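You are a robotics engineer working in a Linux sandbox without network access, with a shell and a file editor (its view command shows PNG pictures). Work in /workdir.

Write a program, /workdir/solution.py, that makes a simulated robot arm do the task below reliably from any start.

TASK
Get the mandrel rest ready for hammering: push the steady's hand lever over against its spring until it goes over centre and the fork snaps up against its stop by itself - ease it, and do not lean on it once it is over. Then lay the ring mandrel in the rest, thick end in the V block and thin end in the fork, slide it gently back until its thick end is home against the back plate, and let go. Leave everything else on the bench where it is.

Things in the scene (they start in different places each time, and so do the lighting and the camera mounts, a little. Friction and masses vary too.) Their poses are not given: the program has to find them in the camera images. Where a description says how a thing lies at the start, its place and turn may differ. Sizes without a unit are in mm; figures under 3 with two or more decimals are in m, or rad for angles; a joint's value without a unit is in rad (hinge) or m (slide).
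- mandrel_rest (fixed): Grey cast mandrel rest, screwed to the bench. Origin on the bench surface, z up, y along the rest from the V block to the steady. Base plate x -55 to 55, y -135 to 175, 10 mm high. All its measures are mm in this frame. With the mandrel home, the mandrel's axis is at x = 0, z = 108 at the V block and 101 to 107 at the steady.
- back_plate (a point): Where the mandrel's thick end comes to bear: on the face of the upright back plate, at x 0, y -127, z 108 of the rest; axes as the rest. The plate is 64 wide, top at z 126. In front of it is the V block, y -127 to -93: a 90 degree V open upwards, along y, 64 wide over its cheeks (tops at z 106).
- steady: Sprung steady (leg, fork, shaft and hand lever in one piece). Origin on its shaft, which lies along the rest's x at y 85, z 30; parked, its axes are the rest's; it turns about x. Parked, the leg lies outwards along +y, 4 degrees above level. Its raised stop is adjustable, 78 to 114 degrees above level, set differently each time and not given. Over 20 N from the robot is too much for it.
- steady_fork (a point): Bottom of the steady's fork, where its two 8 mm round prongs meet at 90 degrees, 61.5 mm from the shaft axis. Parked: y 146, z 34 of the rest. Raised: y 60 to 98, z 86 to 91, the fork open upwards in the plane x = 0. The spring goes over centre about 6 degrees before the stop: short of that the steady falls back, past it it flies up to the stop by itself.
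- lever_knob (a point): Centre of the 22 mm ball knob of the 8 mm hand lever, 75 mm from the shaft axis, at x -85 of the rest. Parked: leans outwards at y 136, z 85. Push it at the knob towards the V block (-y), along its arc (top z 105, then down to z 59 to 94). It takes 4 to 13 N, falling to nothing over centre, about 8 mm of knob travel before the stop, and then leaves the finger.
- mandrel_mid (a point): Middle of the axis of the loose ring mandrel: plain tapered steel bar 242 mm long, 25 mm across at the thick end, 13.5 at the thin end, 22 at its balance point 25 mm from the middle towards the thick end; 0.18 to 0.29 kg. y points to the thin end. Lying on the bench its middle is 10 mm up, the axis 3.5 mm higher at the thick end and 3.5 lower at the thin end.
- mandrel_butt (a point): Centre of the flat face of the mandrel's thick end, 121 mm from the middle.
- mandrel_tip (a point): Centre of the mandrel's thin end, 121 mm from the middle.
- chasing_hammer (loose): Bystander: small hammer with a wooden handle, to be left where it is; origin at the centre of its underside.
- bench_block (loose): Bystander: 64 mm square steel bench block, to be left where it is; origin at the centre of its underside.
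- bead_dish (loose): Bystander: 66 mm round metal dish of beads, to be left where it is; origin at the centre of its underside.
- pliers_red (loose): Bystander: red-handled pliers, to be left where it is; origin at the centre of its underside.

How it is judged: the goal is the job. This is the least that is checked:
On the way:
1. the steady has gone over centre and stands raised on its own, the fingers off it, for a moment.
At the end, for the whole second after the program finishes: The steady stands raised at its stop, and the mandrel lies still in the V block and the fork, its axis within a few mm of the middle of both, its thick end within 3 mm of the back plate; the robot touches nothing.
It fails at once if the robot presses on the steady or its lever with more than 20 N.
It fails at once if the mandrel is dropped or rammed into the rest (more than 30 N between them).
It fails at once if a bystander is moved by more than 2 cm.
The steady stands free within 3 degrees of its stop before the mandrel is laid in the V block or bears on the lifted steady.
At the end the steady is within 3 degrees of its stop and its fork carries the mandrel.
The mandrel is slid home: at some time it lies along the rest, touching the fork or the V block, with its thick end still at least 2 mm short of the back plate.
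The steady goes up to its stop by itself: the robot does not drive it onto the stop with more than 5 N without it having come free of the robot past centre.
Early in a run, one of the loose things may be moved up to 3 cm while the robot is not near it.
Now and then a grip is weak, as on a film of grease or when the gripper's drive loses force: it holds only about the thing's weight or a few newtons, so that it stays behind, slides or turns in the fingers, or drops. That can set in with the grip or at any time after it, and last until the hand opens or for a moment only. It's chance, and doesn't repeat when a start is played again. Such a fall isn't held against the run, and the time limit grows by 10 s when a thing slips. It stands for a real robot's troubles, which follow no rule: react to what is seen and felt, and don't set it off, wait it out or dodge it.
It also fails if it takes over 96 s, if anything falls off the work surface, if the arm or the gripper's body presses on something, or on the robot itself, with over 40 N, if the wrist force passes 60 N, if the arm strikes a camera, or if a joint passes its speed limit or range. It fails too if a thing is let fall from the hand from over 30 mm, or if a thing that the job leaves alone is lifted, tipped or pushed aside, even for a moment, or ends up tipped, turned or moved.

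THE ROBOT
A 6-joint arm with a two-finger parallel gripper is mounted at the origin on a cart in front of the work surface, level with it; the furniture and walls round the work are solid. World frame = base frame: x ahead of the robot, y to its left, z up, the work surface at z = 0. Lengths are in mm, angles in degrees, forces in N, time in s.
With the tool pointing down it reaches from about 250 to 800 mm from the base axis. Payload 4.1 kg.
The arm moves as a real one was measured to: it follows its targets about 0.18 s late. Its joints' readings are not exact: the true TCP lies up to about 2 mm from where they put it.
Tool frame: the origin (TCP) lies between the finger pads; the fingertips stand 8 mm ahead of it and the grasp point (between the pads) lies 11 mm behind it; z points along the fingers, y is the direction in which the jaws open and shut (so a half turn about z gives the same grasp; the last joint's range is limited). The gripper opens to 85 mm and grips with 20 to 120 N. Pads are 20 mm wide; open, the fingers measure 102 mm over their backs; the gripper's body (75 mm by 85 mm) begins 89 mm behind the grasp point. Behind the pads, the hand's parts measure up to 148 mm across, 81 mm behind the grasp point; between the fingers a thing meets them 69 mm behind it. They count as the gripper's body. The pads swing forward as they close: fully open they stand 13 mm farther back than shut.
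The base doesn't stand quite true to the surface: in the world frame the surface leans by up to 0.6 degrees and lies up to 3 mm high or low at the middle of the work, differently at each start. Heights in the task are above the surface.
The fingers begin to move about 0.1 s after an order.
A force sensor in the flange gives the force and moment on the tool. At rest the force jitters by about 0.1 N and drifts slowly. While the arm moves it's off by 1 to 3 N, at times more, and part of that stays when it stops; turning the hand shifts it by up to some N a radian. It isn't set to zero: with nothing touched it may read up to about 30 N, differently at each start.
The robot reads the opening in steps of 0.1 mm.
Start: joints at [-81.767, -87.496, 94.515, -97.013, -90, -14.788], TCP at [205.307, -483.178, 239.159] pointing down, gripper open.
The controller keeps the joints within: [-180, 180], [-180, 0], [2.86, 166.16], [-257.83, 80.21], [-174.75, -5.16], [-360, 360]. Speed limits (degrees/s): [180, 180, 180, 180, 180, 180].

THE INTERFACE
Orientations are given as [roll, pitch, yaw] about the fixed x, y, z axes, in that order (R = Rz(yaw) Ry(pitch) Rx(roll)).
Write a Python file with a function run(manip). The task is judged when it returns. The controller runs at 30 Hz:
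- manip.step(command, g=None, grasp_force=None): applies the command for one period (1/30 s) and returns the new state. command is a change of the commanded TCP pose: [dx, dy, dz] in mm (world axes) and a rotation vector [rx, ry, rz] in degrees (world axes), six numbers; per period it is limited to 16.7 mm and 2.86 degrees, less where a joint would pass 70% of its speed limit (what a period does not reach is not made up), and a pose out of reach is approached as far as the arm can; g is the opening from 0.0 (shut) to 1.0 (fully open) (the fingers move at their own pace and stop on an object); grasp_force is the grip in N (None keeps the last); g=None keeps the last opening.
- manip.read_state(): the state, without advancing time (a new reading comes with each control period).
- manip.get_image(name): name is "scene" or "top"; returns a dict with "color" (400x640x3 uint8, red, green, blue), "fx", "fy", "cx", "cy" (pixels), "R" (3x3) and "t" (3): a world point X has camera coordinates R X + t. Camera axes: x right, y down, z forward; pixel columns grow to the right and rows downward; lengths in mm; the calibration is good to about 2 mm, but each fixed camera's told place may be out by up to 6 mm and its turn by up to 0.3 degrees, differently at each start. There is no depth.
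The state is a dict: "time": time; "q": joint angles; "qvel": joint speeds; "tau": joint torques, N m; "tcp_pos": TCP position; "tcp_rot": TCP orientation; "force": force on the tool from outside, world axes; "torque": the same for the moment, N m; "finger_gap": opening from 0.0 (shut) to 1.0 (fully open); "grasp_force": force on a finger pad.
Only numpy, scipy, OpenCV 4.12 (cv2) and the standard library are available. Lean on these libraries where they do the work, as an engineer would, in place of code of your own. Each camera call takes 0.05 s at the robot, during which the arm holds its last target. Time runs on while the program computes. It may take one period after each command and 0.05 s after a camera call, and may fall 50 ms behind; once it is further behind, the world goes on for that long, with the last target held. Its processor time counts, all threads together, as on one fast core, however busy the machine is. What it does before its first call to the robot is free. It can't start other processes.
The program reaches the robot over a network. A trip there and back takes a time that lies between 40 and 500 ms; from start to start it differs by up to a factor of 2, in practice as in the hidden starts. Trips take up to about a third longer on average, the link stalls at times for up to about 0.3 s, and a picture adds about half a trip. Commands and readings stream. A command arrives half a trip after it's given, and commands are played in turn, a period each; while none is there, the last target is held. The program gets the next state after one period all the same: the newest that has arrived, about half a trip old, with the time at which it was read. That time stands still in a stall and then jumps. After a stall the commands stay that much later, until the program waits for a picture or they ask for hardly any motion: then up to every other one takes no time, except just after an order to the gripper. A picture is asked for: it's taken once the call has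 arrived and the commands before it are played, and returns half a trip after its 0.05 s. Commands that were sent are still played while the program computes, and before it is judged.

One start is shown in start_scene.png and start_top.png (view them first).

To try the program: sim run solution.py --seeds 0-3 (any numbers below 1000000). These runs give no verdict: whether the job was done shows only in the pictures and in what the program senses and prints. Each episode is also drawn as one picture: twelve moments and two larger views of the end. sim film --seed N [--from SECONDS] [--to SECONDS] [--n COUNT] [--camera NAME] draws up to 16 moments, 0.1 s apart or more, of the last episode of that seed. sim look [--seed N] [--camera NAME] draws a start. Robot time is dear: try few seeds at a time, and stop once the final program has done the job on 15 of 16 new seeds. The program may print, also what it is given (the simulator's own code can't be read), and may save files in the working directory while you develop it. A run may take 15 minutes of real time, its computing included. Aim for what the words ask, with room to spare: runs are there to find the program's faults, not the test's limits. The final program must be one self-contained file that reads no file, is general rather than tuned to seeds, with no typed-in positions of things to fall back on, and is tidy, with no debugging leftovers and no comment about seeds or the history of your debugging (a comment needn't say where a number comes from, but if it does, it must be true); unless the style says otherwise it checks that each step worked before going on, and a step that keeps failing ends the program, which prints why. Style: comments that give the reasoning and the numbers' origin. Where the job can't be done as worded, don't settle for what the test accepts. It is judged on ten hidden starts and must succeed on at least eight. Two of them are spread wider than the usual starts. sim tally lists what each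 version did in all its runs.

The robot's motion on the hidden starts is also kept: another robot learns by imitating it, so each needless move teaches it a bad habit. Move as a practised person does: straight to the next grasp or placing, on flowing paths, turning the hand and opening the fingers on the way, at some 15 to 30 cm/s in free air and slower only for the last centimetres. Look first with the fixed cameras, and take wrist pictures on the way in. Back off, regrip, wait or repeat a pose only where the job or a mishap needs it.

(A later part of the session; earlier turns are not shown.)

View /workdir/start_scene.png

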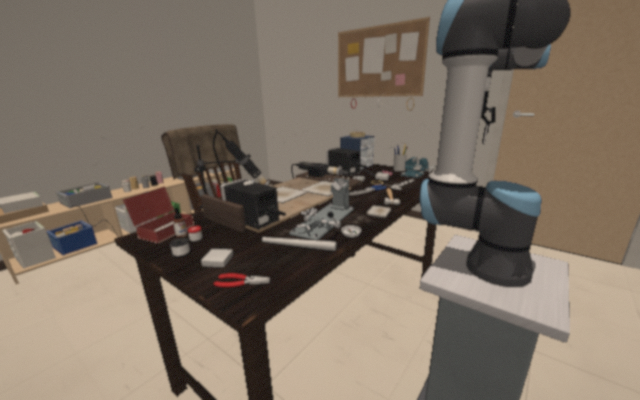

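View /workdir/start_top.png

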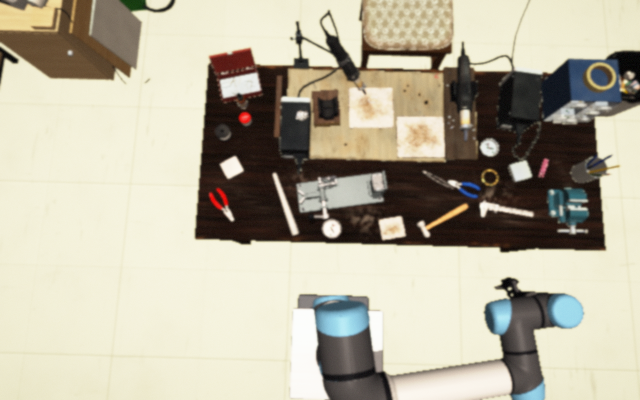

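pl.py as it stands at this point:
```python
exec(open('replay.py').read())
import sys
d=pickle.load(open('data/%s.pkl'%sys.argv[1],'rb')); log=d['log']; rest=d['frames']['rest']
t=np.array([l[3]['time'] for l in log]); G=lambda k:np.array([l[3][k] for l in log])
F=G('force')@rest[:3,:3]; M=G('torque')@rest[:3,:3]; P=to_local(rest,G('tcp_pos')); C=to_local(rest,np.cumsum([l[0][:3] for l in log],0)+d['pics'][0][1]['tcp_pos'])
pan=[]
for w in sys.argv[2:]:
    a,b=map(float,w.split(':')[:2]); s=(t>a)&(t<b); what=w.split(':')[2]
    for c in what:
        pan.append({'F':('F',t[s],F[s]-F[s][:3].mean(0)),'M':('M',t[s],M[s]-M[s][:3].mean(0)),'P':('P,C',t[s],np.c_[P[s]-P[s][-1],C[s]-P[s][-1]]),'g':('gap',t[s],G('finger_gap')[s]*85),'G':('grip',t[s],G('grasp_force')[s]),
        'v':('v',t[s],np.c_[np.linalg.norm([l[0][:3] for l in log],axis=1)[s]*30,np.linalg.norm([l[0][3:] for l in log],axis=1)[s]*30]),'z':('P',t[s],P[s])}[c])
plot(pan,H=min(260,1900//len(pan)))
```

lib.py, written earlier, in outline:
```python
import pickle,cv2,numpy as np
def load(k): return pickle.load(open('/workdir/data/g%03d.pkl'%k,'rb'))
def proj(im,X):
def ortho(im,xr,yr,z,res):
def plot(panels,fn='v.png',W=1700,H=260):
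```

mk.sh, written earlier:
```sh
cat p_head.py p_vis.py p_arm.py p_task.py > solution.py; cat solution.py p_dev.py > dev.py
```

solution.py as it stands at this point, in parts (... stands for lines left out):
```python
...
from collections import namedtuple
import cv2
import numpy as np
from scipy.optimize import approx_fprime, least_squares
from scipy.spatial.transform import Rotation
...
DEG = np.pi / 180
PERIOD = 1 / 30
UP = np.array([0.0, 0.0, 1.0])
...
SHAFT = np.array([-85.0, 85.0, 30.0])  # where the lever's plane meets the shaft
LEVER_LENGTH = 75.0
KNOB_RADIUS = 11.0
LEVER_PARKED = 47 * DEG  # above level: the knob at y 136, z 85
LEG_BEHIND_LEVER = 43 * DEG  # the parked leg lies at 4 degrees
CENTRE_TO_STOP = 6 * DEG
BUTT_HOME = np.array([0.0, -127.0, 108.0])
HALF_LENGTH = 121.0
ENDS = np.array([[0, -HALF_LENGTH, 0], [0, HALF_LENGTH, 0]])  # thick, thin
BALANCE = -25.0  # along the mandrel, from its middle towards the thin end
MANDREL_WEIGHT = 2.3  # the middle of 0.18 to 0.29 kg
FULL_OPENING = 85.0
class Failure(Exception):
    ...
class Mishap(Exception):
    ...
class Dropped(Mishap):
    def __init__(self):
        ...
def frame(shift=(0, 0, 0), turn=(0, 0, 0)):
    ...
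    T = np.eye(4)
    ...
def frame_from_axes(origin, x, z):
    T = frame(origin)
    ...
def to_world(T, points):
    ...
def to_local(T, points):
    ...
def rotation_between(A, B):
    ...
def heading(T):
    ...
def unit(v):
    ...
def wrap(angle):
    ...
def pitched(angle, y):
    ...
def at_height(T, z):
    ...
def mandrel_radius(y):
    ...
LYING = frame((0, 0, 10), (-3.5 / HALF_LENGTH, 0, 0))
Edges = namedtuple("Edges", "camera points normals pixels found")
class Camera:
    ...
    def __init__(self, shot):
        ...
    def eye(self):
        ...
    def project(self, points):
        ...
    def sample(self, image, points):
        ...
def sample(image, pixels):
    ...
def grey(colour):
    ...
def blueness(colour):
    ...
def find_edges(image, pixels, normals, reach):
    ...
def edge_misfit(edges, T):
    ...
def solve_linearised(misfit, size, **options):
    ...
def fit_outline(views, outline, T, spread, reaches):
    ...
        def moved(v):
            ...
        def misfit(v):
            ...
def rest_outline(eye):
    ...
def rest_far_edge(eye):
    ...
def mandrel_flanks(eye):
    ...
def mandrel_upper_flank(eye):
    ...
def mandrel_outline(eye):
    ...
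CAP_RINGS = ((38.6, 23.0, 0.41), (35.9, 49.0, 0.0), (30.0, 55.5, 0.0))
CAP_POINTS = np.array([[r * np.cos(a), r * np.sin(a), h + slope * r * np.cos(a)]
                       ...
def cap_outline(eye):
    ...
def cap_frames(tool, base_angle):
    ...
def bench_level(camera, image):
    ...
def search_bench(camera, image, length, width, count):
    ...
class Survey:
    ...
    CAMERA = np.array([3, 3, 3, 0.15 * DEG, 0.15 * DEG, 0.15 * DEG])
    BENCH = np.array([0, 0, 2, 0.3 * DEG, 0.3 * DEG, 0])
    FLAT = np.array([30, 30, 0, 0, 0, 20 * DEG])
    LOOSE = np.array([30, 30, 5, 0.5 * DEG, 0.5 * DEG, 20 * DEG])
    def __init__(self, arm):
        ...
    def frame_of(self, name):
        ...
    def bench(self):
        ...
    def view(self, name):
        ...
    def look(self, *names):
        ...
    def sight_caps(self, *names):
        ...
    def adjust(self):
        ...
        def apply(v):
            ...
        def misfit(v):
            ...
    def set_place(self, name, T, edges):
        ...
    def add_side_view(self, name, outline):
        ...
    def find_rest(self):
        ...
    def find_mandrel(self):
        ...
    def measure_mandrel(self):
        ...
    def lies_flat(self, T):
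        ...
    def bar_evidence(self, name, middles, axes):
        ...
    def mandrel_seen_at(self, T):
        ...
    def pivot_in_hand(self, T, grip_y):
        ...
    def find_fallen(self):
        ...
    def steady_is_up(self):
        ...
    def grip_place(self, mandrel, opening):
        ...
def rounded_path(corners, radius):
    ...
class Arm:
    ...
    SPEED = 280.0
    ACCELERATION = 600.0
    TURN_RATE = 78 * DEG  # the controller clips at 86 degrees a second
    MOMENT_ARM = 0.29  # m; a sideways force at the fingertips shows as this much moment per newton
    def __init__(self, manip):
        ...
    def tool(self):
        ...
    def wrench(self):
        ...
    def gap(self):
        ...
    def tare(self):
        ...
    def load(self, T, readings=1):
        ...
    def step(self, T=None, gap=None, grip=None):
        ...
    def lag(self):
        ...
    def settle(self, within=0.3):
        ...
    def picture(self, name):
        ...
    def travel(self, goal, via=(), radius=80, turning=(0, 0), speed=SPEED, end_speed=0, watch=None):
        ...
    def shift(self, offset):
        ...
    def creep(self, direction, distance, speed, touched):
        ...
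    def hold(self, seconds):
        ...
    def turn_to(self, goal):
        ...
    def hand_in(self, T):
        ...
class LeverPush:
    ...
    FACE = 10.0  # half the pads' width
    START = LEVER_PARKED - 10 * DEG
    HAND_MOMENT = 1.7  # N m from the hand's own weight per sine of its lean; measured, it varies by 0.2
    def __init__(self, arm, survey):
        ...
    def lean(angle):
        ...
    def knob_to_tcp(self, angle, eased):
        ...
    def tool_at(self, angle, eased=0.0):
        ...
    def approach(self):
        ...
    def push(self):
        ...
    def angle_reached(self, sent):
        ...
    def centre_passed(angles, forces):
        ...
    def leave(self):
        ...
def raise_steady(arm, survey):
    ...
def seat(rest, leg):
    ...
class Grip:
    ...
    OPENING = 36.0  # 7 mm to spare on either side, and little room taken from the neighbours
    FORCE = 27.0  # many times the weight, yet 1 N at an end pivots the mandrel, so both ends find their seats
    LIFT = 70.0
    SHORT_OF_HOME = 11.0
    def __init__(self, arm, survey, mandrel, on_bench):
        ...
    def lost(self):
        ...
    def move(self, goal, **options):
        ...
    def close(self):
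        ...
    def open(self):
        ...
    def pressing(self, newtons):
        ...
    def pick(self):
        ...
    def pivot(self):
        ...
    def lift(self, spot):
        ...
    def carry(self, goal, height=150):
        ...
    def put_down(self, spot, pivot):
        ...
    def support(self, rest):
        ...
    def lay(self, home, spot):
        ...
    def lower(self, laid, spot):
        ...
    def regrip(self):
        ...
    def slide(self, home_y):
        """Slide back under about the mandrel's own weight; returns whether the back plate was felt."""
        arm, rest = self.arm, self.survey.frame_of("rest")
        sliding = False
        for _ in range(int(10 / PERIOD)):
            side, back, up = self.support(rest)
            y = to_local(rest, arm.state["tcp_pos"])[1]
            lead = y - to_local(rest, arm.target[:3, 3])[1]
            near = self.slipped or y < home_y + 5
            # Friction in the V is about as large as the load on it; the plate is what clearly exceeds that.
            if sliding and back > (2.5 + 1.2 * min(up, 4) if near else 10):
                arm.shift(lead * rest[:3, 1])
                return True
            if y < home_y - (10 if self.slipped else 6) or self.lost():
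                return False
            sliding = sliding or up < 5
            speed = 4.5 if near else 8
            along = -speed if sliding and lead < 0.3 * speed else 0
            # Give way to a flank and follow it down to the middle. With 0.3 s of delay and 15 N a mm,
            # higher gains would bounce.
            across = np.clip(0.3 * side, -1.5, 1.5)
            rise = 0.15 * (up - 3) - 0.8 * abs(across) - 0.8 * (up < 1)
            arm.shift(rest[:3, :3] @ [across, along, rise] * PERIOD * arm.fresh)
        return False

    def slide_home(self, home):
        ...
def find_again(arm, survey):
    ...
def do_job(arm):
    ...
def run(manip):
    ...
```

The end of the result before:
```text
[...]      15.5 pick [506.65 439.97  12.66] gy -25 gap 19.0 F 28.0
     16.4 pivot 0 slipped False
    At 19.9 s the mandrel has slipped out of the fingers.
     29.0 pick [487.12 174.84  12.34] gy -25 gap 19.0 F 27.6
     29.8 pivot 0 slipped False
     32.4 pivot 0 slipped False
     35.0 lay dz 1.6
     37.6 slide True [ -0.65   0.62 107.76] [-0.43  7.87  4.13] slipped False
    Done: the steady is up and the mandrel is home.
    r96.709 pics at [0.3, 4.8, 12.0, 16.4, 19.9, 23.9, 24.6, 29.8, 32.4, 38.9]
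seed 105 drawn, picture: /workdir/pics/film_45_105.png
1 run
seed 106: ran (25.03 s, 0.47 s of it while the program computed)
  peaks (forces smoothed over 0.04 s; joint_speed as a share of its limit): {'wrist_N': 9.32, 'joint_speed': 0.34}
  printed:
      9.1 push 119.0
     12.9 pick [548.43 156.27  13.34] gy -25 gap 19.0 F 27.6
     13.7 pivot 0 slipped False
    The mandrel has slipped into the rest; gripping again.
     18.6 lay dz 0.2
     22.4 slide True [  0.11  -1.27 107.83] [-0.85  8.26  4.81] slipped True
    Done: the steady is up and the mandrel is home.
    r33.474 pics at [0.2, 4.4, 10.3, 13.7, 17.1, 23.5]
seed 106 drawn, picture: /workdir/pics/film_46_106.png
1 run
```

```bash
cd /workdir; cat > i3.py <<'E'
def inject(r):
    o=Grip.lay; n=[0]
    def lay(self,home,spot):
        n[0]+=1
        if n[0]>1: return o(self,home,spot)
        R=self.survey.frame_of('rest'); self.carry(R@frame((0,165,48),(0,0,-50*DEG))@self.hold); self.arm.settle(); self.open(); self.arm.travel(frame(90*UP)@self.arm.target); raise Dropped
    Grip.lay=lay
E
cat > i4.py <<'E'
def inject(r):
    o=Grip.pick; n=[0]
    def pick(self):
        n[0]+=1
        if n[0]>1: return o(self)
        h=self.hold; self.grasp=self.grasp@np.linalg.inv(h)@frame((0,-48,0))@h; self.FORCE=70; o(self); self.FORCE=20
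        self.hold=frame((0,-48,0))@h; self.grip_y-=48
    Grip.pick=pick
    o2=Grip.carry; k=[0]
    def carry(self,*a,**kw):
        k[0]+=1
        if k[0]==1: self.arm.step(gap=0,grip=20)
        return o2(self,*a,**kw)
    Grip.carry=carry
E
cat dev.py i3.py > t1.py; cat dev.py i4.py > t2.py; sim run t1.py --seeds 107; sim run t2.py --seeds 108
```

```text
seed 107: ran (62.14 s, 1.48 s of it while the program computed)
  peaks (forces smoothed over 0.04 s; joint_speed as a share of its limit): {'wrist_N': 12.57, 'joint_speed': 0.49}
  printed:
     10.6 push 138.7
     15.1 pick [498.05 238.02  11.92] gy -25 gap 18.9 F 27.6
     16.0 pivot 0 slipped False
    At 20.9 s the mandrel has slipped out of the fingers.
     25.3 find_fallen [-104.56  102.2    30.88   63.64  275.54   15.78]
     26.3 find_fallen [-104.51  102.18   30.93   63.65  275.51   15.42]
     35.2 pick [540.05  30.51  25.95] gy -25 gap 18.5 F 28.5
     36.1 pivot 0 slipped False
    At 42.2 s the mandrel was put back on the bench for a fresh start.
     49.9 pick [501.16 238.48  11.88] gy -25 gap 18.9 F 27.6
     50.8 pivot 0 slipped False
     54.9 pivot 0 slipped False
     57.1 lay dz 3.0
     59.5 slide True [ -0.05   2.37 109.88] [-1.    8.29  5.69] slipped False
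    Done: the steady is up and the mandrel is home.
    r68.592 pics at [0.3, 4.6, 12.0, 16.0, 24.8, 25.9, 36.1, 45.8, 46.5, 50.8, 54.9, 60.7]
seed 107 drawn, picture: /workdir/pics/film_47_107.png
1 run
seed 108: ran (26.42 s, 0.42 s of it while the program computed)
  peaks (forces smoothed over 0.04 s; joint_speed as a share of its limit): {'wrist_N': 14.94, 'joint_speed': 0.52}
  printed:
      9.8 push 126.6
     14.2 pick [480.29 208.43  14.6 ] gy -25 gap 18.4 F 70.1
     15.0 pivot 0 slipped False
     18.9 pivot 0 slipped False
     21.2 lay dz 2.0
     23.7 slide True [ -0.74   0.68 109.56] [-0.95  7.62  4.17] slipped False
    Done: the steady is up and the mandrel is home.
    r51.537 pics at [0.3, 4.4, 11.1, 15.0, 18.9, 25.0]
seed 108 drawn, picture: /workdir/pics/film_48_108.png
1 run
```

```bash
cd /workdir; cat > i4.py <<'E'
def inject(r):
    o=Grip.pick; n=[0]
    def pick(self):
        n[0]+=1
        if n[0]>1: return o(self)
        h=self.hold; self.grasp=self.grasp@np.linalg.inv(h)@frame((0,-48,0))@h; self.FORCE=20; o(self)
        self.hold=frame((0,-48,0))@h; self.grip_y-=48
        self.lift=lambda spot:None
    Grip.pick=pick
E
cat dev.py i4.py > t2.py; sim run t2.py --seeds 103
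```

```text
seed 103: ran (25.78 s, 0.35 s of it while the program computed)
  peaks (forces smoothed over 0.04 s; joint_speed as a share of its limit): {'wrist_N': 11.65, 'joint_speed': 0.31}
  printed:
      9.6 push 123.4
     13.7 pick [562.47 111.17  12.74] gy -25 gap 22.2 F 21.6
     16.9 pivot 0 slipped False
     19.5 lay dz 3.0
     23.1 slide True [ -1.54  -3.09 109.59] [0.22 7.86 5.5 ] slipped True
    Done: the steady is up and the mandrel is home.
    r54.070 pics at [0.3, 4.5, 10.9, 16.9, 24.4]
seed 103 drawn, picture: /workdir/pics/film_49_103.png
1 run
```

```bash
cd /workdir; sim film --seed 103 --from 13.5 --to 25 --n 12; python3 pl.py r54.070 13:24.4:FMg; python3 - <<'E'
from lib import *
P=pickle.load(open('data/r54.070.pkl','rb'))['pics']
cv2.imwrite('v2.png',np.hstack([cv2.resize(p[3]['color'][155:255,250:390],None,fx=6,fy=6,interpolation=cv2.INTER_CUBIC) for p in P[-2:]])[...,::-1])
E
```

View /workdir/v2.png

View /workdir/v.png

```text
picture: /workdir/pics/part_1_103.png
```

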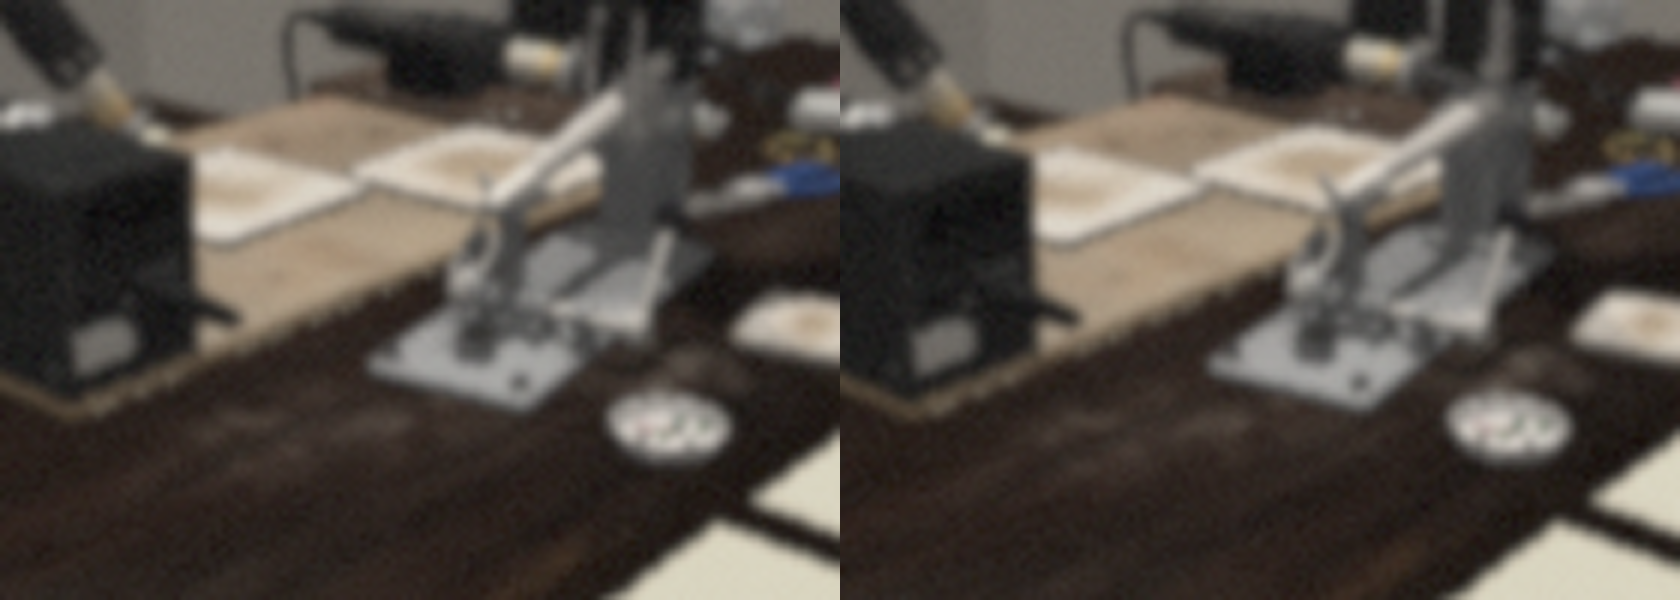

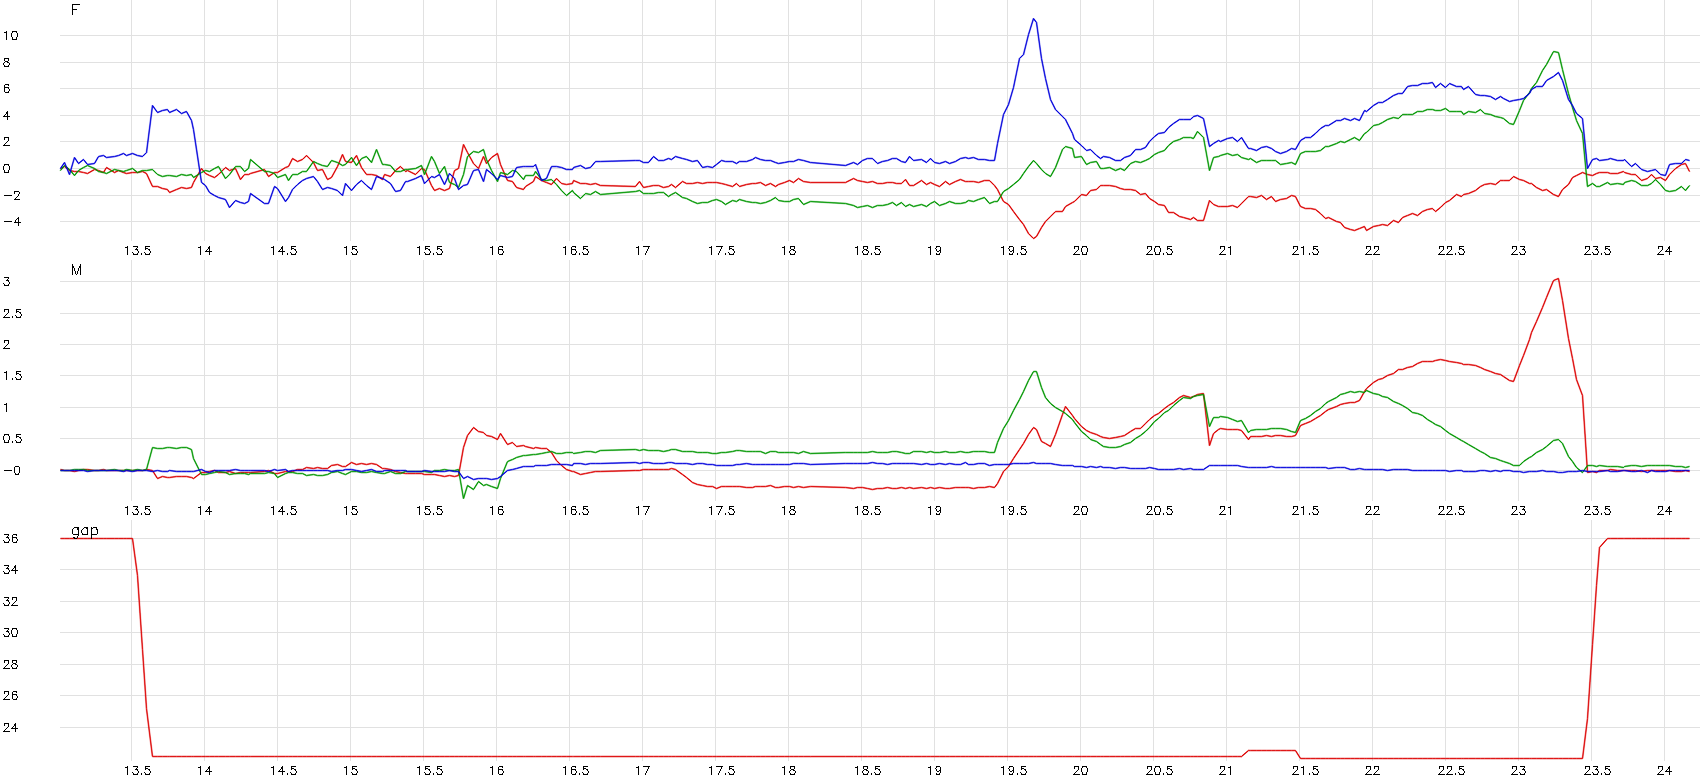

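```bash
cd /workdir; python3 - <<'E'
s=open('p_task.py').read()
s=s.replace("        sliding = False\n","        sliding, bearing = False, 4.0\n")
s=s.replace('''            if sliding and back > (2.5 + 1.2 * min(up, 4) if near else 10):''','''            # The load is smoothed over 0.4 s because the plate itself raises it.
            bearing += (min(up, 6) - bearing) * PERIOD / 0.4
            if sliding and back > (3 + 1.2 * max(bearing, 2) if near else 11):''')
s=s.replace("- 0.8 * abs(across) - 0.8 * (up < 1)","- 0.8 * abs(across) * (up < 4.5) - 0.8 * (up < 1)")
open('p_task.py','w').write(s)
E
sh mk.sh; sed -n '530,$p' solution.py; awk 'length>120{print FILENAME": "FNR": "length}' solution.py
```

```text
        dark = bench_level(camera, image)[2]
        brightest = self.pictures["top"].max(axis=2)  # so that red handles count
        costs = {}
        for offset in (0, 6, -6, 12, -12, 18, -18):
            footprint = [[s * (opening / 2 + d), BALANCE + offset + y, 0]
                         for s in (-1, 1) for d in (4, 7, 10) for y in range(-12, 13, 4)]
            taken = camera.sample(brightest, to_world(mandrel, [footprint])) > 3.5 * dark
            costs[BALANCE + offset] = taken.sum() + abs(offset) / 20
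        return min(costs, key=costs.get)


# ------------------------------------------------------------------------------------------------ motion

def rounded_path(corners, radius):
    """Points every millimetre along a polyline with rounded corners."""
    corners = np.array(corners, float)
    legs = np.linalg.norm(np.diff(corners, axis=0), axis=1) + 1e-9
    room = legs * np.r_[0.9, [0.5] * (len(legs) - 2), 0.9][:len(legs)]
    u = np.linspace(0, 1, 60)[:, None]
    points = [corners[:1]]
    for i in range(1, len(corners) - 1):
        before = corners[i] + (corners[i - 1] - corners[i]) * min(radius, room[i - 1]) / legs[i - 1]
        after = corners[i] + (corners[i + 1] - corners[i]) * min(radius, room[i]) / legs[i]
        points.append((1 - u) ** 2 * before + 2 * u * (1 - u) * corners[i] + u ** 2 * after)
    points = np.vstack(points + [corners[-1:]])
    arc = np.append(0, np.cumsum(np.linalg.norm(np.diff(points, axis=0), axis=1)))
    at = np.linspace(0, arc[-1], max(int(arc[-1]), 20))
    return np.column_stack([np.interp(at, arc, c) for c in points.T]), at


class Arm:
    """Keeps the commanded tool frame, and turns goals into the controller's increments."""

    SPEED = 280.0
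    ACCELERATION = 600.0
    TURN_RATE = 78 * DEG  # the controller clips at 86 degrees a second
    MOMENT_ARM = 0.29  # m; a sideways force at the fingertips shows as this much moment per newton

    def __init__(self, manip):
        self.manip = manip
        self.state = manip.read_state()
        self.fresh = True  # whether the last step brought a new reading
        self.start = self.target = self.tool()
        self.recent = [self.wrench()]
        self.zero = self.wrench()

    def tool(self):
        T = frame(self.state["tcp_pos"])
        T[:3, :3] = Rotation.from_euler("xyz", self.state["tcp_rot"], degrees=True).as_matrix()
        return T

    def wrench(self):
        return np.r_[self.state["force"], self.state["torque"]]

    def gap(self):
        return self.state["finger_gap"] * FULL_OPENING

    def tare(self):
        self.zero = np.mean(self.recent[-5:], axis=0)

    def load(self, T, readings=1):
        """Force and moment on the tool since the last tare, in the axes of frame T."""
        return (np.mean(self.recent[-readings:], axis=0) - self.zero).reshape(2, 3) @ T[:3, :3]

    def step(self, T=None, gap=None, grip=None):
        T = self.target if T is None else T
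        command = np.r_[T[:3, 3] - self.target[:3, 3], rotation_between(self.target, T) / DEG]
        before = self.state["time"]
        self.state = self.manip.step(command, None if gap is None else gap / FULL_OPENING, grip)
        self.target = T
        self.fresh = self.state["time"] > before
        if self.fresh:
            self.recent = self.recent[-14:] + [self.wrench()]

    def lag(self):
        return np.linalg.norm(self.target[:3, 3] - self.state["tcp_pos"])

    def settle(self, within=0.3):
        """Hold until the arm, which runs 0.2 to 0.6 s behind its commands, has arrived."""
        for _ in range(60):
            if self.lag() < within and np.abs(self.state["qvel"]).max() < 4 * within:
                return
            self.step()
        # What the controller clips off a command is not made up, so send the remainder.
        goal, self.target = self.target, self.tool()
        self.travel(goal, speed=60)
        self.hold(0.7)
        if self.lag() > 2:
            raise Failure("the arm does not reach its target")

    def picture(self, name):
        shot = self.manip.get_image(name)
        self.state = self.manip.read_state()
        return shot

    def travel(self, goal, via=(), radius=80, turning=(0, 0), speed=SPEED, end_speed=0, watch=None):
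        """One flowing move past the corners `via`; returns False if watch() called it off.

        The hand keeps its attitude for the first and last `turning` mm.
        """
        start = self.target
        points, arc = rounded_path([start[:3, 3], *via, goal[:3, 3]], radius)
        turn = self.turn_to(goal)
        tilt = rotation_between(start, frame(turn=-turn * UP) @ goal)
        # The share of the turn done along the path: an even rate that eases in and out.
        u = np.clip((arc - turning[0]) / max(arc[-1] - sum(turning), 1e-6), 0, 1)
        share = np.cumsum(np.clip(5 * np.minimum(u, 1 - u), 0, 1) + 1e-9)
        share = (share - share[0]) / (share[-1] - share[0])

        ds = max(arc[1], 1e-6)
        bend = np.linalg.norm(np.gradient(np.gradient(points, ds, axis=0), ds, axis=0), axis=1)
        spin = np.gradient(share, ds) * (abs(turn) + np.linalg.norm(tilt))
        v = np.minimum(np.sqrt(self.ACCELERATION / (bend + 1e-9)), self.TURN_RATE / (spin + 1e-9)).clip(max=speed)
        v[0], v[-1] = 0, end_speed
        for order in (range(1, len(v)), range(len(v) - 2, -1, -1)):
            for i in order:
                v[i] = min(v[i], np.sqrt(v[i - order.step] ** 2 + 2 * self.ACCELERATION * ds))
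        times = np.append(0, np.cumsum(2 * ds / (v[1:] + v[:-1])))
        for t in np.linspace(0, times[-1], int(times[-1] / PERIOD) + 2)[1:]:
            s = np.interp(t, times, share)
            T = frame(turn=s * turn * UP) @ frame(turn=s * tilt) @ start
            T[:3, 3] = [np.interp(t, times, c) for c in points.T]
            self.step(T)
            if watch and watch():
                return False
        return True

    def shift(self, offset):
        self.step(frame(offset) @ self.target)

    def creep(self, direction, distance, speed, touched):
        """Feel forward until touched(); returns whether it did, and holds the place where it was felt.

        The command never leads the last reading by more than 0.3 s of travel, so that a slow or stalled
        link cannot drive the stiff arm further into a contact.
        """
        start = self.target[:3, 3]
        for _ in range(int((3 * distance / speed + 2) / PERIOD)):
            felt = (self.state["tcp_pos"] - start) @ direction
            sent = (self.target[:3, 3] - start) @ direction
            if touched():
                self.shift((felt - sent) * direction)
                return True
            if felt > distance - 0.2:
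                break
            self.shift(max(min(sent + speed * PERIOD, felt + 0.3 * speed, distance) - sent, 0) * direction)
        return False

    def hold(self, seconds):
        for _ in range(round(seconds / PERIOD)):
            self.step()

    def turn_to(self, goal):
        """The turn about the vertical to `goal`: the shorter way, unless the last joint, which follows
        the base and counters the hand's turn, would come near its limit of 360 degrees."""
        turn = wrap(heading(goal) - heading(self.target))
        swing = np.arctan2(goal[1, 3], goal[0, 3]) - np.arctan2(self.target[1, 3], self.target[0, 3])
        joint = self.state["q"][5] * DEG + swing - turn
        return turn + 2 * np.pi * np.sign(joint) if abs(joint) > 340 * DEG else turn

    def hand_in(self, T):
        """The tool pointing along -z of frame T with its jaws along x, whichever way round is nearer."""
        hands = (frame_from_axes((0, 0, 0), (0, s, 0), -UP) for s in (1, -1))
        return min(hands, key=lambda hand: abs(self.turn_to(T @ hand)))


# ------------------------------------------------------------------------------------------------- lever

class LeverPush:
    """Pushes the knob along its arc with the flat edge of the shut fingers."""

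    FACE = 10.0  # half the pads' width
    START = LEVER_PARKED - 10 * DEG
    HAND_MOMENT = 1.7  # N m from the hand's own weight per sine of its lean; measured, it varies by 0.2

    def __init__(self, arm, survey):
        self.arm, self.survey = arm, survey
        self.hand = arm.hand_in(survey.frame_of("rest"))

    @staticmethod
    def lean(angle):
        """The hand leans with the lever, which keeps its edge square to the knob's path and its tip off
        the rod. It stops leaning before the earliest centre (115 degrees) so that the sensor is quiet."""
        return np.interp(angle, [62 * DEG, 108 * DEG], [-20 * DEG, 32 * DEG])

    def knob_to_tcp(self, angle, eased):
        """The finger is drawn outwards a little faster than the knob rolls on it. Its friction then lifts
        the knob along the arc; pressing inwards instead would double the load on the lever."""
        outward = np.interp(angle / DEG, [47, 62, 108, 120], [-8.0, -4.3, -3.0, 0.0]) + eased
        return frame(turn=(self.lean(angle), 0, 0)) @ frame((0, KNOB_RADIUS + self.FACE, outward))

    def tool_at(self, angle, eased=0.0):
        knob = SHAFT + LEVER_LENGTH * np.array([0, np.cos(angle), np.sin(angle)])
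        return self.survey.frame_of("rest") @ frame(knob) @ self.knob_to_tcp(angle, eased) @ self.hand

    def approach(self):
        arm, survey = self.arm, self.survey
        goal = self.tool_at(self.START)
        arm.step(gap=2, grip=20)
        # Over the knob (top at z 96) and down behind it.
        above = to_world(survey.frame_of("rest"), (SHAFT[0], 185, 165))
        arm.travel(goal, via=[above], radius=70, turning=(0, 20))
        arm.settle()
        survey.look("top", "scene")
        survey.sight_caps("top", "scene")
        survey.adjust()

    def push(self):
        """Ease the lever over centre; returns the angle at which it left the finger, or None."""
        arm, rest = self.arm, self.survey.frame_of("rest")
        arm.tare()
        offset = arm.target[:3, 3] - self.tool_at(self.START)[:3, 3]  # what the last look corrected
        angle, rate, eased = self.START, 0.0, 0.0
        sent, angles, forces = [], [], []
        for _ in range(int(25 / PERIOD)):
            offset *= 0.75
            arm.step(frame(offset) @ self.tool_at(angle, eased))
            sent.append((angle, *arm.target[:3, 3]))
            if not arm.fresh:
                continue
            reached = self.angle_reached(np.array(sent))
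            force, moment = arm.load(rest)
            # The moment gives the force on the finger's edge some ten times more finely than the force does.
            weight = self.HAND_MOMENT * (np.sin(self.lean(self.START)) - np.sin(self.lean(reached)))
            press = (moment[0] - weight) / arm.MOMENT_ARM
            angles.append(reached)
            forces.append(press)
            if np.linalg.norm(force) > 17 or reached > 158 * DEG:
                return None
            if reached > 112 * DEG and min(forces[-20:]) < 1.5 and press > min(forces[-20:]) + 1.5:
                return reached - CENTRE_TO_STOP  # the knob again, so it is at its stop already
            if reached > 75 * DEG and max(forces) < 2:
                return None  # it takes at least 4 N, so the finger has missed the knob
            centre = self.centre_passed(np.array(angles), np.array(forces))
            if centre is not None:
                return centre
            inward = force @ [0, np.cos(reached), np.sin(reached)]
            if inward > 2 and angle < 120 * DEG:
                eased = min(eased + 0.5 * (inward - 2) * PERIOD, 4.0)
            # The stop is at least 6 degrees beyond any angle at which the knob still presses, and the force
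            # falls by less than 0.45 N a degree. Leading by no more than that, the finger never meets the stop.
            free = max(108 * DEG, reached + 2.2 * DEG + max(press - 0.7, 0) / 0.45 * DEG)
            top_rate = np.interp(angle, [50 * DEG, 60 * DEG], [16 * DEG, 32 * DEG])
            rate = min(rate + 120 * DEG * PERIOD, top_rate, max(free - angle, 0) / (3 * PERIOD))
            angle += rate * PERIOD
        return None

    def angle_reached(self, sent):
        """The lever angle at which the commanded path passes the arm's last reading."""
        distance = np.linalg.norm(sent[:, 1:] - self.arm.state["tcp_pos"], axis=1)
        near = sent[distance.argmin()]
        tangent = self.survey.frame_of("rest")[:3, :3] @ [0, -np.sin(near[0]), np.cos(near[0])]
        return near[0] + (self.arm.state["tcp_pos"] - near[1:]) @ tangent / LEVER_LENGTH

    @staticmethod
    def centre_passed(angles, forces):
        """Over centre the falling force levels out at nothing: the angle of that kink, once it shows."""
        back = angles[-1] - angles
        early = (back > 2 * DEG) & (back < 7 * DEG)
        now = forces[-3:].mean()
        if angles[-1] < 110 * DEG or early.sum() < 5 or now > 1.5:
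            return None
        slope, on_line = np.polyfit(back[early], forces[early], 1)  # 0.15 to 0.3 N a degree
        if slope < 0.04 / DEG:
            return None
        # Two signs must agree, each in degrees of the earlier fall: the force stands clear of the line
        # that it was following, and it has hardly fallen over the last 1.5 degrees.
        past = (now - on_line) / slope
        fallen = (np.interp(1.5 * DEG, back[::-1], forces[::-1]) - now) / slope
        return angles[-1] - past if past > 1.4 * DEG and fallen < 0.5 * DEG else None

    def leave(self):
        """Back and up off the knob, still leaning, which leaves the top camera a view of the steady."""
        arm = self.arm
        back = self.survey.frame_of("rest")[:3, 1]
        goal = frame(8 * back + 35 * UP) @ arm.target
        arm.travel(goal, via=[arm.target[:3, 3] + 6 * back + 6 * UP])
        arm.settle()


def raise_steady(arm, survey):
    """Returns the leg's angle at its stop."""
    for _ in range(3):
        lever = LeverPush(arm, survey)
        lever.approach()
        centre = lever.push()
        lever.leave()
        survey.look("top", "scene")
        if survey.steady_is_up():
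            survey.sight_caps("top", "scene")
            survey.adjust()
            survey.add_side_view("rest", rest_far_edge)
            # Without the kink, take the middle of the stop's range; laying feels for the seat anyway.
            return 96 * DEG if centre is None else centre + CENTRE_TO_STOP - LEG_BEHIND_LEVER
        print("The steady is not up; pushing again.")
    raise Failure("the steady does not stay raised")


# ----------------------------------------------------------------------------------------------- mandrel

def seat(rest, leg):
    """The mandrel's frame when it is home. In the fork its axis lies 77 mm from the shaft along the leg,
    which gives the 101 to 107 mm of the description."""
    fork = SHAFT * [0, 1, 1] + 77 * np.array([0, np.cos(leg), np.sin(leg)])
    axis = unit(fork - BUTT_HOME)
    return rest @ frame(BUTT_HOME + HALF_LENGTH * axis, (np.arcsin(axis[2]), 0, 0))


class Grip:
    """One go with the mandrel, from picking it up to letting it go."""

    OPENING = 36.0  # 7 mm to spare on either side, and little room taken from the neighbours
    FORCE = 27.0  # many times the weight, yet 1 N at an end pivots the mandrel, so both ends find their seats
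    LIFT = 70.0
    SHORT_OF_HOME = 11.0

    def __init__(self, arm, survey, mandrel, on_bench):
        self.arm, self.survey, self.on_bench = arm, survey, on_bench
        self.grip_y = survey.grip_place(mandrel, self.OPENING) if on_bench else BALANCE
        # With the TCP just above the axis the fingertips clear the bench by 3 mm, over twice the survey's scatter.
        at_grip = frame((0, self.grip_y, 0.5))
        self.hold = at_grip @ arm.hand_in(mandrel @ at_grip)  # the tool in the mandrel's frame
        self.grasp = mandrel @ self.hold
        self.held_gap = None
        self.slipped = False

    def lost(self):
        """Keeps watch on the opening: on the taper even a small slip shows as a step in it."""
        change = abs(self.arm.gap() - self.held_gap)
        self.slipped |= change > 0.2 or self.arm.state["grasp_force"] < self.FORCE / 2
        return change > 7

    def move(self, goal, **options):
        if not self.arm.travel(goal, watch=self.lost, **options):
            raise Dropped

    def close(self):
        arm = self.arm
        for _ in range(2):
            arm.step(gap=0, grip=self.FORCE)
            gaps = []
            while len(gaps) < 45 and not (len(gaps) > 4 and gaps[-4] - gaps[-1] < 0.15 and gaps[-1] < 28):
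                arm.step()
                gaps += [arm.gap()] * arm.fresh
            if not 12 < arm.gap() < 28:
                raise Mishap("the fingers have not closed on the mandrel")
            if arm.state["grasp_force"] > self.FORCE / 2:
                break
            print("The grip is weak; gripping again.")
            self.open()
        else:
            raise Mishap("the gripper does not grip")
        self.held_gap = arm.gap()

    def open(self):
        self.arm.step(gap=self.OPENING)
        for _ in range(45):
            if self.arm.gap() > self.OPENING - 6:
                return
            self.arm.step()
        raise Failure("the fingers do not open")

    def pressing(self, newtons):
        return self.arm.load(np.eye(4), readings=2)[0, 2] > newtons

    def pick(self):
        arm = self.arm
        arm.step(gap=self.OPENING)
        # Fingertips above the fork (115 mm) on the way, then straight down.
        via = [at_height(arm.target, max(arm.target[2, 3], 145)), at_height(self.grasp, max(self.grasp[2, 3] + 60, 135))]
        arm.travel(frame(0 * UP if self.on_bench else 20 * UP) @ self.grasp, via=via, turning=(0, 45))
        arm.settle(within=1.0)
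        if not self.on_bench:  # there may be parts of the rest beside it
            arm.hold(0.2)
            arm.tare()
            arm.creep(-UP, 20, 5, lambda: self.pressing(2))
            self.hold = self.hold @ np.linalg.inv(self.grasp) @ arm.target
            self.grasp = arm.target
        self.close()

    def pivot(self):
        """A weak grip lets the mandrel swing down with no sign in the fingers or the wrist, so look."""
        self.survey.look("scene")
        if self.lost():
            raise Dropped
        return self.survey.pivot_in_hand(self.arm.tool() @ np.linalg.inv(self.hold), self.grip_y)

    def lift(self, spot):
        self.move(frame(self.LIFT * UP) @ self.grasp, end_speed=40)
        pivot = self.pivot()
        if pivot:
            self.put_down(spot, pivot)
            raise Mishap("the mandrel has turned in the fingers")

    def carry(self, goal, height=150):
        """Over the fork and the V block; a swinging end must also clear a box 145 mm high nearby."""
        arm = self.arm
        height = max(height + 28 * min(abs(arm.turn_to(goal)) / (40 * DEG), 1), arm.target[2, 3] + 10)
        still = [max(height - 35 - T[2, 3], 0) for T in (arm.target, goal)]
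        self.move(goal, via=[at_height(arm.target, height), at_height(goal, height)], radius=55, turning=still)

    def put_down(self, spot, pivot):
        """Lay the mandrel back on the bench. If it hangs, the hand comes down in an arc about its low end."""
        arm = self.arm
        low_end = HALF_LENGTH if pivot < 0 else -HALF_LENGTH
        flat = frame(12 * UP) @ spot @ self.hold  # it may also have sunk by the 8 mm of pad below it
        arc = [to_world(frame(12 * UP) @ spot @ pitched(a, low_end), self.hold[:3, 3]) for a in np.linspace(pivot, 0, 5)]
        if np.linalg.norm(arm.target[:2, 3] - flat[:2, 3]) > 30:
            self.carry(frame(arc[0] - arc[-1]) @ flat, height=165 + abs(np.sin(pivot) * (low_end - self.grip_y)))
        else:
            arc = arc[1:]
        self.move(flat, via=arc[1:-1] if pivot else (), radius=20, speed=80)
        arm.settle()
        arm.tare()
        arm.creep(-UP, 14, 5, lambda: self.pressing(3) or self.lost())
        self.open()

    def support(self, rest):
        """The rest's force on the mandrel in the rest's axes; the moment gives the level parts more finely."""
        force, moment = self.arm.load(rest, readings=2)
        return -moment[1] / self.arm.MOMENT_ARM, moment[0] / self.arm.MOMENT_ARM, force[2]

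    def lay(self, home, spot):
        """Thick end first into the V block, short of the back plate; the thin end then sinks into the fork."""
        arm, rest = self.arm, self.survey.frame_of("rest")
        laid = frame(self.SHORT_OF_HOME * rest[:3, 1]) @ home @ pitched(2 * DEG, self.grip_y) @ self.hold
        above = frame(15 * UP) @ laid
        try:
            self.carry(above)
            felt = self.lower(laid, spot)
        except Dropped:
            # Late on the way it falls into its seat, where it can simply be taken again.
            self.open()
            arm.hold(0.3)
            self.survey.look("scene")
            if not self.survey.mandrel_seen_at(frame(self.SHORT_OF_HOME * rest[:3, 1]) @ home):
                raise
            print("The mandrel has slipped into the rest; gripping again.")
            arm.travel(laid, via=[at_height(laid, arm.target[2, 3])], speed=80)
            self.regrip()
            return
        if not felt:
            self.put_down(spot, 0.0)
            raise Mishap("the fork does not carry the mandrel")

    def lower(self, laid, spot):
        """Returns whether both ends were felt to bear."""
        arm = self.arm
        arm.settle(within=0.5)
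        pivot = self.pivot()
        if abs(pivot) > 12 * DEG:
            self.put_down(spot, pivot)
            raise Mishap("the mandrel has turned in the fingers")
        arm.hold(0.1)
        arm.tare()
        # A sideways error lands it early on a flank, in trials by up to 5 mm, and a slip by up to 8 mm more.
        # The seat is stiff, some 15 N a mm, so that much of the way is felt slowly.
        if not self.slipped:
            self.move(frame(9 * UP) @ laid, speed=30, end_speed=5)
        felt = arm.creep(-UP, arm.target[2, 3] - laid[2, 3] + 6, 4.5, lambda: self.pressing(3) or self.lost())
        if self.lost():
            raise Dropped
        return felt

    def regrip(self):
        """Take the mandrel again where it lies in the rest; its place between the pads is then less sure."""
        self.open()
        self.arm.settle()
        self.arm.hold(0.2)
        self.arm.tare()
        self.arm.zero[2] -= MANDREL_WEIGHT  # as if it hung in the hand, like the tare before laying
        self.close()
        self.slipped = True

    def slide(self, home_y):
        """Slide back under about the mandrel's own weight; returns whether the back plate was felt."""
        arm, rest = self.arm, self.survey.frame_of("rest")
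        sliding, bearing = False, 4.0
        for _ in range(int(10 / PERIOD)):
            side, back, up = self.support(rest)
            y = to_local(rest, arm.state["tcp_pos"])[1]
            lead = y - to_local(rest, arm.target[:3, 3])[1]
            near = self.slipped or y < home_y + 5
            # Friction in the V is about as large as the load on it; the plate is what clearly exceeds that.
            # The load is smoothed over 0.4 s because the plate itself raises it.
            bearing += (min(up, 6) - bearing) * PERIOD / 0.4
            if sliding and back > (3 + 1.2 * max(bearing, 2) if near else 11):
                arm.shift(lead * rest[:3, 1])
                return True
            if y < home_y - (10 if self.slipped else 6) or self.lost():
                return False
            sliding = sliding or up < 5
            speed = 4.5 if near else 8
            along = -speed if sliding and lead < 0.3 * speed else 0
            # Give way to a flank and follow it down to the middle. With 0.3 s of delay and 15 N a mm,
            # higher gains would bounce.
            across = np.clip(0.3 * side, -1.5, 1.5)
            rise = 0.15 * (up - 3) - 0.8 * abs(across) * (up < 4.5) - 0.8 * (up < 1)
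            arm.shift(rest[:3, :3] @ [across, along, rise] * PERIOD * arm.fresh)
        return False

    def slide_home(self, home):
        rest = self.survey.frame_of("rest")
        home_y = to_local(rest, (home @ self.hold)[:3, 3])[1]
        felt = self.slide(home_y)
        for _ in range(2):
            if not felt:
                print("The back plate was not felt; gripping again.")
                self.regrip()
                felt = self.slide(to_local(rest, self.arm.target[:3, 3])[1] - 8)  # it may have stayed behind
        self.arm.hold(0.1)
        self.open()
        if not felt:
            raise Failure("the mandrel does not slide home")


def find_again(arm, survey):
    """After a mishap: get out of the top camera's way and find the mandrel, once it has stopped rolling.

    Returns its frame and whether it lies flat on the bench.
    """
    rest = survey.frame_of("rest")
    lookouts = [(frame(arm.start[:3, 3]), True)]  # from where the arm started, the whole bench is in view
    if np.linalg.norm(to_local(rest, arm.target[:3, 3])[:2]) > 210:  # away from the rest a nearer one may do
        lookouts.insert(0, (rest @ frame((-110, -30, 180)), False))
    arm.step(gap=Grip.OPENING + 10)
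    for lookout, full_view in lookouts:
        arm.travel(lookout @ arm.hand_in(lookout), via=[at_height(arm.target, max(arm.target[2, 3], 190))],
                   turning=(30, 0))
        arm.settle()
        last, missed = None, 0
        for _ in range(15):
            survey.look("top", "scene")
            T, _ = survey.find_mandrel()
            flat = T is not None and survey.lies_flat(T)
            if not flat:
                T = survey.find_fallen() if full_view else None
            if T is None:
                missed += 1
                if missed > (3 if full_view else 0):
                    break
            elif last is not None and np.abs(to_world(T, ENDS) - last)[:, :2].max() < (1.0 if flat else 5.0):
                return T, flat
            else:
                last = to_world(T, ENDS)
            arm.hold(0.2)
    raise Failure("the mandrel is not to be seen lying still")


def do_job(arm):
    survey = Survey(arm)
    survey.look("top", "scene")
    survey.sight_caps("top")
    survey.find_rest()
    leg = raise_steady(arm, survey)
    # Loose things may have been moved since the start, so the mandrel is located only now.
    mandrel, on_bench = survey.measure_mandrel(), True
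    if mandrel is None:
        mandrel, on_bench = find_again(arm, survey)
    spot = mandrel  # a free place on the bench, should it have to be put down

    for _ in range(5):
        if on_bench:
            spot = mandrel
            if not survey.steady_is_up():  # a falling mandrel can knock it back
                leg = raise_steady(arm, survey)
        home = seat(survey.frame_of("rest"), leg)
        try:
            grip = Grip(arm, survey, mandrel, on_bench)
            grip.pick()
            grip.lift(spot)
            if not on_bench:  # on the rest it was seen too roughly to be laid from this grip
                grip.put_down(spot, 0.0)
                raise Mishap("the mandrel was put back on the bench for a fresh start")
            grip.lay(home, spot)
            grip.slide_home(home)
            arm.travel(frame(60 * UP) @ arm.target)
            survey.look("scene")
            if survey.mandrel_seen_at(home):
                return
            mandrel, on_bench = find_again(arm, survey)
            if np.abs(to_local(home, to_world(mandrel, ENDS))[:, [0, 2]]).max() < 8:
                return  # it is in the rest after all, and the back plate was felt
            print("The mandrel has not stayed in the rest.")
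        except Mishap as mishap:
            print(f"At {arm.state['time']:.1f} s {mishap}.")
            mandrel, on_bench = find_again(arm, survey)
    raise Failure("the mandrel could not be laid in the rest in five goes")


def run(manip):
    try:
        do_job(Arm(manip))
        print("Done: the steady is up and the mandrel is home.")
    except Failure as failure:
        print(f"Stopped: {failure}.")
solution.py: 899: 121
solution.py: 936: 121
```

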